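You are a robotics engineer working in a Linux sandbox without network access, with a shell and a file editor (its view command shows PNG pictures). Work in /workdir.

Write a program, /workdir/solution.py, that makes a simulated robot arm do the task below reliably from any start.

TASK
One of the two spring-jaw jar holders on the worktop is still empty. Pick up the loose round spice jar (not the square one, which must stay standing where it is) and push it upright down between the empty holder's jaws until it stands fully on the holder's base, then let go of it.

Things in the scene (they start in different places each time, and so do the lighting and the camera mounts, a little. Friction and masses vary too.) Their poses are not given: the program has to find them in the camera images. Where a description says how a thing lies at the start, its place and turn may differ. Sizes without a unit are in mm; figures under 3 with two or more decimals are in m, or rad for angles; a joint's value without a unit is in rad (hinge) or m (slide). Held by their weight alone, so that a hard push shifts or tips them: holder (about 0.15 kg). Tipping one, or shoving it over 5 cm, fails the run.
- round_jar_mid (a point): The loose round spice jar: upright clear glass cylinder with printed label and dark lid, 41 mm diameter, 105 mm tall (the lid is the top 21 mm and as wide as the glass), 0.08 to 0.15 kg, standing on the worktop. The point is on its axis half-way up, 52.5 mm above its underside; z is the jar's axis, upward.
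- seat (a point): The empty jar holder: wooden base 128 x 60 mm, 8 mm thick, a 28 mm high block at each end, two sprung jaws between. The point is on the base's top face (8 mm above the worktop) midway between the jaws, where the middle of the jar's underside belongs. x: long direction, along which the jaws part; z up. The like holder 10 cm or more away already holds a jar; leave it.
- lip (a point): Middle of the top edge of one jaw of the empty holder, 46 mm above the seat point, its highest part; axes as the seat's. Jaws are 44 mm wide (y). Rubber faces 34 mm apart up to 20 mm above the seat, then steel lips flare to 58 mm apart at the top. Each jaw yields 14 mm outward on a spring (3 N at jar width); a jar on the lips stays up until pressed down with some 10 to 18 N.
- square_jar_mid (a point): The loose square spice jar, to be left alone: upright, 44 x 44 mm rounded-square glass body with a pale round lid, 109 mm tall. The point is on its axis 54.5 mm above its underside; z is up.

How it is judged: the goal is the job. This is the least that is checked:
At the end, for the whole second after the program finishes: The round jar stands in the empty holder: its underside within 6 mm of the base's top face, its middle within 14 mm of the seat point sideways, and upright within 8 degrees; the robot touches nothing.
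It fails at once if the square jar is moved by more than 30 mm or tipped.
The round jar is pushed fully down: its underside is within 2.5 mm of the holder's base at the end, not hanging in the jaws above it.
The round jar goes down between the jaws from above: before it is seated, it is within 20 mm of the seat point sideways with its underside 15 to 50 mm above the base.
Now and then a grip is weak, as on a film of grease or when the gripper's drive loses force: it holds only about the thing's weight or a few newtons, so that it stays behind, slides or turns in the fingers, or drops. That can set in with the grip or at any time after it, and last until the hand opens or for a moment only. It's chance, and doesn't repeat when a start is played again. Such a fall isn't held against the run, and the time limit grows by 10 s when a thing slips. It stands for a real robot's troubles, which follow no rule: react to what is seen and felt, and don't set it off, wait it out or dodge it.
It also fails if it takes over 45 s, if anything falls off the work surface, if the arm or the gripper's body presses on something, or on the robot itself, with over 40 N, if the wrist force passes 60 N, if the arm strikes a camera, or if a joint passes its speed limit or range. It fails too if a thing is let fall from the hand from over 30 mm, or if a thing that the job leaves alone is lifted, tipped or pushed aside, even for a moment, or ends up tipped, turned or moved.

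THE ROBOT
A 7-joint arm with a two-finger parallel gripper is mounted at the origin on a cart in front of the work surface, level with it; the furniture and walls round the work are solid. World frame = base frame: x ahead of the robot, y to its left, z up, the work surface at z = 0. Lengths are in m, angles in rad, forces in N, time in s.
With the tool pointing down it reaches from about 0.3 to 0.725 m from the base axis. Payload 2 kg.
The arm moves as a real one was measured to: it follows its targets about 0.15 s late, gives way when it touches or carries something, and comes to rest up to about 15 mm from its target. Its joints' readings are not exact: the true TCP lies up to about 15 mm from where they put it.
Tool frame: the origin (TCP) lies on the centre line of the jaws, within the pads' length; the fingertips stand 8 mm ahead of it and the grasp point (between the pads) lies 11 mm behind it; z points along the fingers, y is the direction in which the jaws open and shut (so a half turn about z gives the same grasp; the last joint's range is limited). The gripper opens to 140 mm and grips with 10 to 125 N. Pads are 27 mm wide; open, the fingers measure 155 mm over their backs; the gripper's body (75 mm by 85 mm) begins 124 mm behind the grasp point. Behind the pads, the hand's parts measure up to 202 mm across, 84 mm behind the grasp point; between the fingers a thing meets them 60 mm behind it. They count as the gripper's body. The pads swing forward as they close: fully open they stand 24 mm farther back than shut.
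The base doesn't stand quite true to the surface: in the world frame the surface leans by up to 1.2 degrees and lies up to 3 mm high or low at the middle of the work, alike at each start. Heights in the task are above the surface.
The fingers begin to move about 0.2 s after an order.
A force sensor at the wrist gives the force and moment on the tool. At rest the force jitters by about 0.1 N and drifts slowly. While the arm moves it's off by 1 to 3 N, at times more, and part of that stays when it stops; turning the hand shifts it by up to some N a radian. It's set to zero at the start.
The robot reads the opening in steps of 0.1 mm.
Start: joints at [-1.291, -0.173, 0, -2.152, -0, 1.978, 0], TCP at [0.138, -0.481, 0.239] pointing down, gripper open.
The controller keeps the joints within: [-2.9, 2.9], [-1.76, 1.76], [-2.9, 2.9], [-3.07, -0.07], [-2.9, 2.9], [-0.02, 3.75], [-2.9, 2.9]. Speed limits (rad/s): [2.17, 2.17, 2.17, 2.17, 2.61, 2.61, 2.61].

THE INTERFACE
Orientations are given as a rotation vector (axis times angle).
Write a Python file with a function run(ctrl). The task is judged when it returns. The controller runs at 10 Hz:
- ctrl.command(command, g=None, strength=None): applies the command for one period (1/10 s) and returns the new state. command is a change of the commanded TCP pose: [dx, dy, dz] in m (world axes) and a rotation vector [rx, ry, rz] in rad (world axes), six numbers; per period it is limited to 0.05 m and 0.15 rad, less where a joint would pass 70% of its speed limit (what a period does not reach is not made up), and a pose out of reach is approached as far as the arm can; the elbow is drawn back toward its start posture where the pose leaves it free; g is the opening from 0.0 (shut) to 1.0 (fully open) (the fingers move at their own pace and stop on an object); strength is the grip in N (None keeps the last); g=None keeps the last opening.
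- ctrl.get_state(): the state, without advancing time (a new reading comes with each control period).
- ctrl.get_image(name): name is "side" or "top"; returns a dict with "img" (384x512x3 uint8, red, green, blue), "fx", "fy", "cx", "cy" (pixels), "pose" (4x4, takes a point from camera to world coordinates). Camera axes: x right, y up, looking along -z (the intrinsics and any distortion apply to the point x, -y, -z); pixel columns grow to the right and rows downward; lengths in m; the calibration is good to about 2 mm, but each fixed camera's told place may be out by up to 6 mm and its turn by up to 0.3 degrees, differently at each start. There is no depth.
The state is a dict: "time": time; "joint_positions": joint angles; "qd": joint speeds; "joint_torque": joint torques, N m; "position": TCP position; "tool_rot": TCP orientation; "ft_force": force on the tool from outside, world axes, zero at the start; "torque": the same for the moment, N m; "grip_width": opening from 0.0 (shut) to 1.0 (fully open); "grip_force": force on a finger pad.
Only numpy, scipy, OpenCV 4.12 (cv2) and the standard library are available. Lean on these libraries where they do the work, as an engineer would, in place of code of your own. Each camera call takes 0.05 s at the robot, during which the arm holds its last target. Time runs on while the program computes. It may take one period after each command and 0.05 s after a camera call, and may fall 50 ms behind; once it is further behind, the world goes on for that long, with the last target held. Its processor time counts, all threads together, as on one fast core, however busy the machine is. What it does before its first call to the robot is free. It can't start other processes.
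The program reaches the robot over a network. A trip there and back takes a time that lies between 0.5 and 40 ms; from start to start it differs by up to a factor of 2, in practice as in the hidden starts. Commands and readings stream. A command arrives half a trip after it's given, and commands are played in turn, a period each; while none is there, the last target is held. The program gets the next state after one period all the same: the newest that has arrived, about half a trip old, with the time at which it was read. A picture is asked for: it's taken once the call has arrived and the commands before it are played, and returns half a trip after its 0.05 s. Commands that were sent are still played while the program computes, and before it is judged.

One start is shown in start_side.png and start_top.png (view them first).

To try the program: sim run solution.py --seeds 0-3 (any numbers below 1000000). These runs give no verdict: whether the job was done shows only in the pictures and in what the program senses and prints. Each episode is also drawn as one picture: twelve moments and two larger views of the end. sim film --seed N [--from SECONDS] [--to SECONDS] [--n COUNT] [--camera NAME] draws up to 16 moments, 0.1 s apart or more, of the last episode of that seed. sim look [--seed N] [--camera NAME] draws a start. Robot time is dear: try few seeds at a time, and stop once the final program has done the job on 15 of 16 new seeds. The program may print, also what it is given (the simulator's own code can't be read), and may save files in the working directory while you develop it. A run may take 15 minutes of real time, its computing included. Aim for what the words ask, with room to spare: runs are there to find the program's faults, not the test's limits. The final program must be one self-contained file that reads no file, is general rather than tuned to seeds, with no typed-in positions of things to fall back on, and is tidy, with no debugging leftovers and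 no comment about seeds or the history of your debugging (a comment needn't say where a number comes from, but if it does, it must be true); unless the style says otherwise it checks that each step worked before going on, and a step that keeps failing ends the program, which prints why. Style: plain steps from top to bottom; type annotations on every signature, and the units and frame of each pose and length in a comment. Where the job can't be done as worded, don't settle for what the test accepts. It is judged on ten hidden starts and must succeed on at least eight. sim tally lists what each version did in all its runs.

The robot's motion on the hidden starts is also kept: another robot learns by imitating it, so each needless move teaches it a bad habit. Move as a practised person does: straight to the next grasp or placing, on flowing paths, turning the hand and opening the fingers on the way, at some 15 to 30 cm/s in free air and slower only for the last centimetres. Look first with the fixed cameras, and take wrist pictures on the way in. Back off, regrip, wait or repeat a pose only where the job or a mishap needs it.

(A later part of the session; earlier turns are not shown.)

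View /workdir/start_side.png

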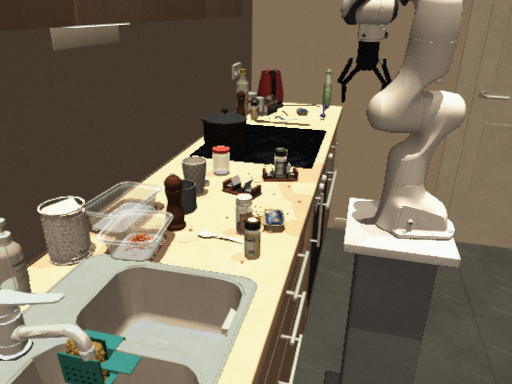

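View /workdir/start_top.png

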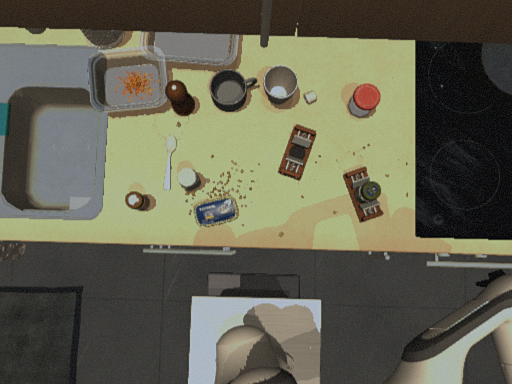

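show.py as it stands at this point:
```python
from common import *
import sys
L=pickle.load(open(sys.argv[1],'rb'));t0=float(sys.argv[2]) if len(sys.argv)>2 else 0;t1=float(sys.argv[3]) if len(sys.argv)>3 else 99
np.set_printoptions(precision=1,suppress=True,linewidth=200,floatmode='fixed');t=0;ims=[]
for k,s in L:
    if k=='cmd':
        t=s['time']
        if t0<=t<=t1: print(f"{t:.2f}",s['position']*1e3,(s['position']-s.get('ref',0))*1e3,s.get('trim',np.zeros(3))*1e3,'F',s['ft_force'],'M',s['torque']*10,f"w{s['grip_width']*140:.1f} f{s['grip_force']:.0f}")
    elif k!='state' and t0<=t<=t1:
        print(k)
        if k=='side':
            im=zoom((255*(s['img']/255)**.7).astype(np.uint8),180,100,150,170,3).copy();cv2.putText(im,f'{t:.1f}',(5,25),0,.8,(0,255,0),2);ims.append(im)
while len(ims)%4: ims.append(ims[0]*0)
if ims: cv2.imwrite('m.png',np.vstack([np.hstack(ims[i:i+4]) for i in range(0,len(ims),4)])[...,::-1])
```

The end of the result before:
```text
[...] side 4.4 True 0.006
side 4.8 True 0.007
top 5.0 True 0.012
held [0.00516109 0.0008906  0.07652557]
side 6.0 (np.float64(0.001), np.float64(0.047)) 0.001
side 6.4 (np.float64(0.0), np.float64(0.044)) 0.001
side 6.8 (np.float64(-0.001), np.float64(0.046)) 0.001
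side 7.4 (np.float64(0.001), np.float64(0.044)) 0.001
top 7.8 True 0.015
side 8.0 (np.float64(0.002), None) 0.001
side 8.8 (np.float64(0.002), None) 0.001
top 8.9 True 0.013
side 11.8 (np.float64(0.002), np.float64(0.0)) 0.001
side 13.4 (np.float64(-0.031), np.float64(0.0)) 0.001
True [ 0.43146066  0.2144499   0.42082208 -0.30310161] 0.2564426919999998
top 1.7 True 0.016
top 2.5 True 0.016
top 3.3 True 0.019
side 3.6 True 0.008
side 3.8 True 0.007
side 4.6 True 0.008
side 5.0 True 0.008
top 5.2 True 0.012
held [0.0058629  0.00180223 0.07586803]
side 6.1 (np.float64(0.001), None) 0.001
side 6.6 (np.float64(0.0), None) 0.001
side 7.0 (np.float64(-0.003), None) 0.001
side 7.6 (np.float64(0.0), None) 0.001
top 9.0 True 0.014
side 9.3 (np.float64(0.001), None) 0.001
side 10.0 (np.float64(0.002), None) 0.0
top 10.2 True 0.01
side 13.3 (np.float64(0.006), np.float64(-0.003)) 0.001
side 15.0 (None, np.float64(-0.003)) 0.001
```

```bash
cd /workdir; cat solution.py shim.py > dev.py; sim run dev.py --seeds 11,20,23,25,6,14
```

```text
seed 11: ran (11.38 s, 0.17 s of it while the program computed)
  peaks (forces smoothed over 0.04 s; joint_speed as a share of its limit): {'wrist_N': 10.31, 'joint_speed': 0.3}
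  printed:
    slide 5.2833 -0.004
    slide 6.7833 -0.001
    press [ 0.     -0.0004 -0.0064] [-5.2288  4.4789 37.2626] -0.006
    check -0.006
    The jar stands in the holder.
    top(-0.0,0.0) top(-0.3,-0.2) side(-5.8,-1.4) top(1.8,1.6) side(0.6,2.1) side(0.0,-0.3) top(-2.8,-1.7)
    LOG logs/21775648.pkl
seed 20: ran (12.2 s, 0.19 s of it while the program computed)
  peaks (forces smoothed over 0.04 s; joint_speed as a share of its limit): {'wrist_N': 25.67, 'joint_speed': 0.36}
  printed:
    slide 5.9 0.0
    slide 7.4 0.002
    press [ 0.001  -0.0007 -0.003 ] [-4.5346  0.8614 21.5092] 0.001
    check 0.001
    The jar stands in the holder.
    top(0.0,0.0) top(-0.6,-0.1) side(-3.4,-0.7) top(2.9,-1.2) side(3.0,2.1) side(0.3,0.0) top(1.8,-1.3)
    LOG logs/21764533.pkl
seed 23: ran (11.46 s, 0.15 s of it while the program computed)
  peaks (forces smoothed over 0.04 s; joint_speed as a share of its limit): {'wrist_N': 29.0, 'joint_speed': 0.31}
  printed:
    slide 5.1583 -0.001
    slide 6.5583 0.0
    press [-0.0008 -0.0004 -0.0046] [-5.2905  2.926  24.6182] -0.003
    check -0.003
    The jar stands in the holder.
    top(0.0,0.0) top(-0.3,0.1) side(-1.2,1.4) top(1.7,0.1) side(1.5,2.0) side(0.6,0.0) top(0.6,0.4)
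    LOG logs/21761877.pkl
seed 25: ran (10.67 s, 0.17 s of it while the program computed)
  peaks (forces smoothed over 0.04 s; joint_speed as a share of its limit): {'wrist_N': 29.56, 'joint_speed': 0.3}
  printed:
    slide 5.175 0.001
    slide 5.775 0.002
    press [ 0.0008  0.0004 -0.0021] [-5.6364  1.7265 25.3852] 0.001
    check 0.001
    The jar stands in the holder.
    top(-0.0,0.0) top(0.1,-0.3) side(-1.1,1.5) top(-0.8,3.0) side(2.2,1.7) side(0.4,0.0) top(0.0,0.2)
    LOG logs/21765979.pkl
seed 6: ran (11.53 s, 0.12 s of it while the program computed)
  peaks (forces smoothed over 0.04 s; joint_speed as a share of its limit): {'wrist_N': 29.8, 'joint_speed': 0.32}
  printed:
    slide 5.325 -0.001
    slide 6.625 0.0
    press [ 0.0003 -0.0011 -0.0046] [-5.8791  2.307  25.8542] -0.003
    check -0.003
    The jar stands in the holder.
    top(0.0,0.0) top(-0.4,-0.4) side(-0.2,0.3) top(1.7,1.7) side(1.2,3.0) side(0.2,-0.5) top(0.1,-1.6)
    LOG logs/21794033.pkl
seed 14: ran (12.23 s, 0.12 s of it while the program computed)
  peaks (forces smoothed over 0.04 s; joint_speed as a share of its limit): {'wrist_N': 28.75, 'joint_speed': 0.35}
  printed:
    slide 5.925 -0.001
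    slide 7.3333 0.0
    press [ 0.0006 -0.0008 -0.0029] [-5.3729  0.4184 24.6339] -0.002
    check -0.002
    The jar stands in the holder.
    top(0.0,-0.0) top(-0.3,0.1) side(-2.1,-1.2) top(-2.5,0.5) side(3.2,3.2) side(0.2,0.6) top(-0.2,0.2)
    LOG logs/21791171.pkl
seed 6 drawn, picture: /workdir/pics/film_13_6.png
seed 11 drawn, picture: /workdir/pics/film_13_11.png
seed 14 drawn, picture: /workdir/pics/film_13_14.png
seed 20 drawn, picture: /workdir/pics/film_13_20.png
seed 23 drawn, picture: /workdir/pics/film_13_23.png
seed 25 drawn, picture: /workdir/pics/film_13_25.png
6 run
```

```bash
cd /workdir; python3 show.py logs/21775648.pkl 2.7 | cut -c1-150; for f in 21764533 21761877 21765979 21794033 21791171; do python3 show.py logs/$f.pkl | awk '{print $NF}' | uniq | tr '\n' ' '; echo; done; python3 show.py logs/21775648.pkl >/dev/null
```

View /workdir/pics/film_13_11.png

```text
2.83 [449.1  55.4 187.5] [-12.0 -21.0  15.2] [ 3.3 -2.3 -3.1] F [2.5 1.6 1.3] M [ 4.3 -1.3  0.1] w82.0 f0
2.92 [456.6  72.4 180.3] [-7.7 -9.1 24.3] [ 3.4 -3.2 -3.6] F [0.9 1.9 2.4] M [ 3.1 -1.0  0.2] w82.0 f0
3.02 [460.0  76.0 165.6] [-4.9 -6.4 23.7] [ 4.2 -2.5 -3.5] F [0.6 0.8 0.8] M [ 1.4 -0.5 -0.1] w82.0 f0
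3.12 [462.1  75.2 148.2] [-3.0 -7.4 19.1] [ 5.0 -0.4 -3.3] F [ 0.3 -0.4  0.2] M [ 0.1 -0.9 -0.1] w82.0 f0
3.23 [463.8  75.2 132.0] [-1.4 -7.5 19.9] [ 5.3  1.8 -3.2] F [ 0.6 -1.2 -0.4] M [-0.1 -1.0 -0.1] w82.0 f0
side
3.38 [465.2  78.4 111.0] [-0.1 -4.4  8.8] [ 5.3  3.1 -2.8] F [-0.3  0.7 -1.3] M [ 0.3 -0.8 -0.0] w82.0 f0
3.48 [465.9  81.2 102.1] [-1.6 -0.2  9.9] [ 5.3  3.4 -2.6] F [0.4 0.4 1.0] M [ 0.5 -0.9 -0.1] w82.0 f0
side
3.63 [467.8  82.7  91.5] [-0.6  1.8  6.2] [ 5.1  3.1 -2.1] F [ 0.1  0.9 -0.1] M [ 0.5 -0.8 -0.1] w82.0 f0
3.73 [469.0  82.4  86.7] [0.3 1.5 8.0] [ 4.8  2.7 -1.9] F [-0.1  0.5  0.5] M [ 0.3 -1.1 -0.0] w82.0 f0
3.83 [469.7  81.7  81.5] [0.8 0.8 3.7] [ 4.4  2.5 -1.8] F [ 0.7 -0.0 -0.4] M [ 0.1 -1.1 -0.1] w82.0 f0
3.93 [469.7  81.7  77.0] [ 0.6  0.8 -0.8] [ 4.2  2.3 -1.4] F [-0.0 -0.1 -0.4] M [ 0.2 -0.8 -0.0] w82.0 f0
4.03 [469.8  81.9  75.5] [ 0.6  1.0 -2.3] [ 4.0  2.0 -0.8] F [0.2 0.0 0.0] M [ 0.2 -1.0  0.1] w82.0 f0
4.13 [469.9  82.1  75.7] [ 0.8  1.2 -2.2] [ 3.7  1.6 -0.1] F [-0.3 -0.5  0.2] M [ 0.1 -0.8  0.0] w82.0 f0
4.23 [470.0  82.3  75.8] [ 0.9  1.5 -2.0] [3.5 1.2 0.5] F [0.1 0.1 0.2] M [ 0.3 -0.7 -0.0] w59.7 f0
4.33 [470.8  82.4  76.6] [ 1.7  1.5 -1.3] [3.0 0.7 0.9] F [ 1.8 -0.6  0.4] M [ 0.4 -4.4 -0.0] w39.4 f30
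4.43 [470.7  82.2  76.6] [ 1.6  1.3 -1.2] [2.5 0.3 1.2] F [-0.0  0.4  0.8] M [ 0.8 -1.1 -0.2] w38.1 f66
4.53 [470.7  82.0  76.7] [ 1.6  1.2 -4.8] [ 2.0 -0.0  1.5] F [-0.0  0.2 -0.3] M [ 0.3 -0.8 -0.1] w38.1 f66
4.63 [470.9  82.0  76.9] [  1.8   1.1 -14.9] [ 1.4 -0.4  1.8] F [-0.3  0.1 -1.2] M [ 0.2 -0.3 -0.0] w38.1 f66
4.73 [472.4  81.4  80.5] [  3.3   0.5 -28.8] [ 0.4 -0.5  2.0] F [-0.8  0.1 -2.7] M [ 0.4 -0.6 -0.1] w38.1 f66
4.83 [474.3  79.4  92.3] [  5.2  -1.5 -37.0] [-1.1 -0.1  2.2] F [-0.3  0.2 -2.9] M [ 0.3 -0.4  0.1] w38.1 f66
4.93 [476.1  77.7 112.7] [  7.0  -3.2 -36.7] [-3.2  0.9  2.3] F [ 0.9 -0.7 -1.5] M [ 0.3 -0.8  0.1] w38.1 f66
5.03 [475.8  77.1 136.7] [  6.9  -3.8 -32.8] [-5.2  2.0  2.3] F [ 0.7 -1.7 -0.2] M [ 0.4 -0.8  0.0] w38.1 f66
5.13 [473.1  77.3 159.9] [  6.7   5.3 -40.1] [-6.5  3.1  2.5] F [-0.9  1.7 -0.0] M [ 1.6 -0.4  0.1] w38.1 f66
side
5.28 [467.6  71.2 195.7] [  6.4  18.8 -17.8] [-6.9  2.8  2.0] F [0.8 0.7 1.7] M [ 2.3 -1.2  0.1] w38.1 f66
5.38 [461.6  59.1 210.8] [ 7.5 33.0 -5.6] [-6.6  2.5  1.3] F [-0.4  2.4  0.7] M [ 3.0 -0.2  0.0] w38.1 f66
5.48 [453.8  38.5 217.6] [ 6.9 39.6  1.2] [-5.6  2.2  0.5] F [0.9 2.0 0.1] M [ 2.0 -0.2 -0.0] w38.1 f66
5.58 [447.4  12.4 217.7] [ 7.6 40.7  1.4] [-4.7  1.9  0.1] F [0.1 0.1 0.4] M [ 0.4 -1.5  0.0] w38.1 f66
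5.68 [440.5 -16.4 215.1] [ 7.8 39.2 -1.3] [-4.0  1.8  0.5] F [-0.4 -1.2 -2.4] M [-0.3 -0.9  0.0] w38.1 f66
5.78 [433.4 -46.0 213.1] [ 7.6 37.0 -3.2] [-3.5  1.7  1.4] F [-1.1 -2.0 -2.0] M [-0.8 -0.9 -0.0] w38.1 f66
5.88 [426.4 -73.8 212.8] [ 7.7 36.5 -3.5] [-3.0  1.6  2.5] F [ 1.0 -1.3 -1.1] M [-0.3 -0.9  0.0] w38.1 f66
5.98 [ 419.6 -100.9  213.9] [ 7.9 36.8 -2.4] [-2.6  1.5  3.2] F [-0.9 -0.3 -1.5] M [ 0.0 -0.8  0.0] w38.1 f66
6.08 [ 412.3 -128.0  215.3] [ 7.7 37.0 -1.0] [-2.0  1.5  3.5] F [-1.1  0.8 -0.2] M [-0.0 -0.7  0.1] w38.1 f66
6.18 [ 403.3 -154.7  215.6] [ 5.7 37.6 -0.8] [-0.9  1.2  3.8] F [-0.3 -0.3 -1.1] M [-0.4 -1.3  0.0] w38.1 f66
6.28 [ 393.2 -180.5  215.9] [ 2.8 39.1 -0.5] [1.2 0.7 3.9] F [ 0.1 -0.4 -1.8] M [-0.3 -0.2 -0.1] w38.1 f66
6.38 [ 384.1 -205.6  217.1] [ 0.8 41.2  1.0] [ 4.0 -0.0  3.7] F [-1.2 -0.7 -1.8] M [0.0 0.3 0.0] w38.1 f66
6.48 [ 377.5 -231.3  218.5] [ 2.7 48.4 14.3] [ 6.8 -0.6  3.0] F [-2.1  1.8 -1.2] M [1.0 0.7 0.1] w38.1 f66
top
6.63 [ 373.1 -273.4  211.7] [ 0.7 15.0 32.6] [8.1 0.8 1.1] F [-1.3 -2.1  0.8] M [-4.3  0.8 -0.1] w38.1 f66
side
6.78 [ 372.2 -290.0  185.9] [ 0.9 -0.3 21.6] [8.4 2.1 0.9] F [ 0.1 -1.0 -2.1] M [-2.0  0.4 -0.0] w38.1 f66
6.88 [ 374.2 -290.8  168.6] [ 3.2 -0.5 17.2] [7.7 2.6 1.0] F [ 1.1 -0.6 -0.2] M [-0.5 -1.4 -0.0] w38.1 f66
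6.98 [ 375.0 -289.9  153.8] [4.0 0.7 8.8] [6.5 2.6 1.3] F [ 1.7 -0.5 -1.5] M [ 0.1 -1.5  0.0] w38.1 f66
7.08 [ 374.6 -289.0  144.0] [ 3.5  1.8 -0.3] [5.4 2.1 2.1] F [ 0.2  0.3 -1.8] M [ 0.3 -1.1 -0.0] w38.1 f66
7.18 [ 374.2 -289.0  140.7] [2.8 2.0 1.0] [4.5 1.5 2.1] F [-0.8  0.0 -0.9] M [ 0.4 -0.9  0.0] w38.1 f66
7.28 [ 374.1 -290.4  140.0] [2.7 0.6 4.8] [3.7 1.4 2.1] F [ 0.5  0.1 -0.1] M [-0.3 -1.2 -0.0] w38.1 f66
7.38 [ 373.0 -291.1  137.8] [ 1.5 -0.0  7.1] [3.2 1.4 2.1] F [-0.0 -0.2 -1.0] M [-0.3 -0.9  0.0] w38.1 f66
7.48 [ 371.3 -290.6  134.1] [-0.1  0.4  7.9] [3.2 1.3 2.1] F [-0.6 -0.1 -1.0] M [-0.0 -0.6 -0.1] w38.1 f66
7.58 [ 370.2 -289.9  129.9] [-1.3  1.2  8.2] [3.6 0.9 2.1] F [-0.7  0.2 -1.1] M [ 0.2 -0.4 -0.0] w38.1 f66
7.68 [ 369.9 -289.5  125.6] [-1.6  1.6  8.4] [4.1 0.5 2.1] F [-0.3  0.1 -0.1] M [ 0.3 -0.5 -0.0] w38.1 f66
7.78 [ 370.2 -289.6  121.2] [-1.4  1.6  8.4] [4.4 0.0 2.1] F [ 0.5 -0.1 -0.3] M [ 0.2 -0.6 -0.1] w38.1 f66
7.88 [ 370.7 -290.1  116.7] [-0.9  1.1  8.4] [ 4.7 -0.3  2.1] F [-0.4 -0.1 -0.5] M [ 0.0 -0.7 -0.1] w38.1 f66
7.98 [ 370.7 -290.7  112.1] [-1.0  0.6  8.4] [ 5.0 -0.4  2.1] F [-0.6  0.5 -0.0] M [-0.0  1.4 -0.0] w38.1 f66
8.08 [ 370.7 -291.3  107.6] [-1.1  0.0  8.3] [ 5.2 -0.4  2.1] F [-0.7 -0.2 -0.4] M [-0.3  1.4  0.0] w38.1 f66
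8.18 [ 371.6 -291.9  103.8] [-0.2 -0.5  9.1] [ 5.3 -0.2  2.1] F [-0.3  0.0  1.9] M [0.3 1.5 0.1] w38.1 f66
8.28 [ 372.3 -292.2  101.0] [ 0.4 -0.9 10.8] [5.1 0.0 2.1] F [-0.3 -1.0  3.2] M [-0.2  2.8  0.0] w38.1 f66
8.38 [ 372.5 -292.4   97.8] [ 0.6 -1.0 12.0] [4.9 0.4 2.1] F [-0.8 -0.7  3.0] M [-0.7  1.6 -0.1] w38.1 f66
8.48 [ 372.5 -292.2   93.2] [ 0.6 -0.8 12.0] [4.7 0.6 2.1] F [-0.2  0.1  2.3] M [-0.6  1.8  0.0] w38.1 f66
8.58 [ 372.5 -291.9   88.4] [ 0.5 -0.5 11.6] [4.6 0.8 2.1] F [-0.7 -0.1  2.3] M [-0.5  1.6 -0.1] w38.1 f66
8.68 [ 372.5 -291.7   83.8] [ 0.5 -0.2 11.6] [4.4 0.9 2.1] F [-0.5 -0.1  2.7] M [-0.5  1.5  0.1] w38.1 f66
8.78 [ 372.6 -291.6   79.5] [ 0.5 -0.1 11.8] [4.2 0.9 2.1] F [-5.2  4.5 37.3] M [11.5 16.7 -0.6] w38.1 f70
side
8.93 [ 373.2 -292.0   79.6] [ 1.1 -0.5  6.0] [4.2 0.9 2.1] F [-1.4  0.5 10.4] M [3.4 7.6 0.0] w38.1 f67
9.03 [ 373.3 -292.0   79.7] [ 1.2 -0.5  0.2] [4.2 0.9 2.1] F [-1.6  0.6  8.3] M [ 3.5  7.6 -0.1] w38.1 f67
9.13 [ 373.4 -292.1   79.8] [ 1.2 -0.6  0.3] [4.2 0.9 2.1] F [-1.6  0.9  4.7] M [ 4.1  7.1 -0.1] w38.1 f66
9.23 [ 373.4 -291.9   79.7] [ 1.3 -0.4  0.2] [4.2 0.9 2.1] F [-0.2 -0.0  0.0] M [ 0.6  0.0 -0.0] w60.5 f0
9.33 [ 373.5 -291.9   79.7] [ 1.4 -0.3 -3.3] [3.8 1.0 2.1] F [0.2 0.0 0.3] M [ 0.1 -0.6  0.0] w71.9 f0
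9.43 [ 373.7 -292.1   80.0] [  1.5  -0.6 -13.5] [3.3 1.2 2.2] F [-0.2  0.4 -0.5] M [ 0.4 -0.1 -0.1] w71.9 f0
9.53 [ 375.6 -293.9   84.3] [  3.5  -2.4 -26.6] [2.3 1.9 2.3] F [ 0.0  0.3 -2.2] M [ 0.2 -0.3  0.1] w71.9 f0
9.63 [ 377.6 -295.7   97.0] [  5.5  -4.1 -33.7] [0.6 3.2 2.4] F [-0.1  0.5 -1.7] M [ 0.1 -0.3 -0.0] w71.9 f0
9.73 [ 378.8 -296.5  117.2] [  6.7  -5.0 -28.2] [-1.4  4.7  2.5] F [ 0.2  0.1 -0.5] M [-0.2 -0.6 -0.0] w71.9 f0
9.83 [ 377.8 -295.5  138.6] [  5.7  -4.0 -14.3] [-3.1  5.8  2.5] F [ 0.3 -1.6  2.0] M [-0.2 -0.6 -0.1] w71.9 f0
9.93 [ 374.6 -292.7  153.3] [ 2.5 -1.2 -1.2] [-3.9  6.2  1.8] F [-0.7 -0.3  2.4] M [ 0.1 -0.4 -0.0] w71.9 f0
10.03 [ 371.2 -290.2  159.3] [-0.9  1.3  4.8] [-3.6  5.8  0.2] F [-0.4  0.3  1.6] M [0.3 0.3 0.1] w71.9 f0
side
top side f0 top f0 side f0 side f0 f30 f65 f19 f18 side f18 top f18 side f18 f65 f66 f67 side f67 f66 f0 side 
top side f0 top f0 side f0 side f0 f30 f65 f66 side f65 f66 top f66 side f66 f67 f68 side f68 f67 f66 f0 side 
top side f0 top f0 side f0 side f0 f30 f66 side f66 top f66 side f66 f67 f68 side f69 f68 f67 f0 side 
top side f0 top f0 side f0 side f0 f30 f65 f64 side f64 top f64 side f64 f65 f66 f67 side f67 f66 f65 f0 side 
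top side f0 top f0 side f0 side f0 f30 f65 f66 side f66 top f66 side f66 f67 f68 side f68 f67 f66 f0 side
```

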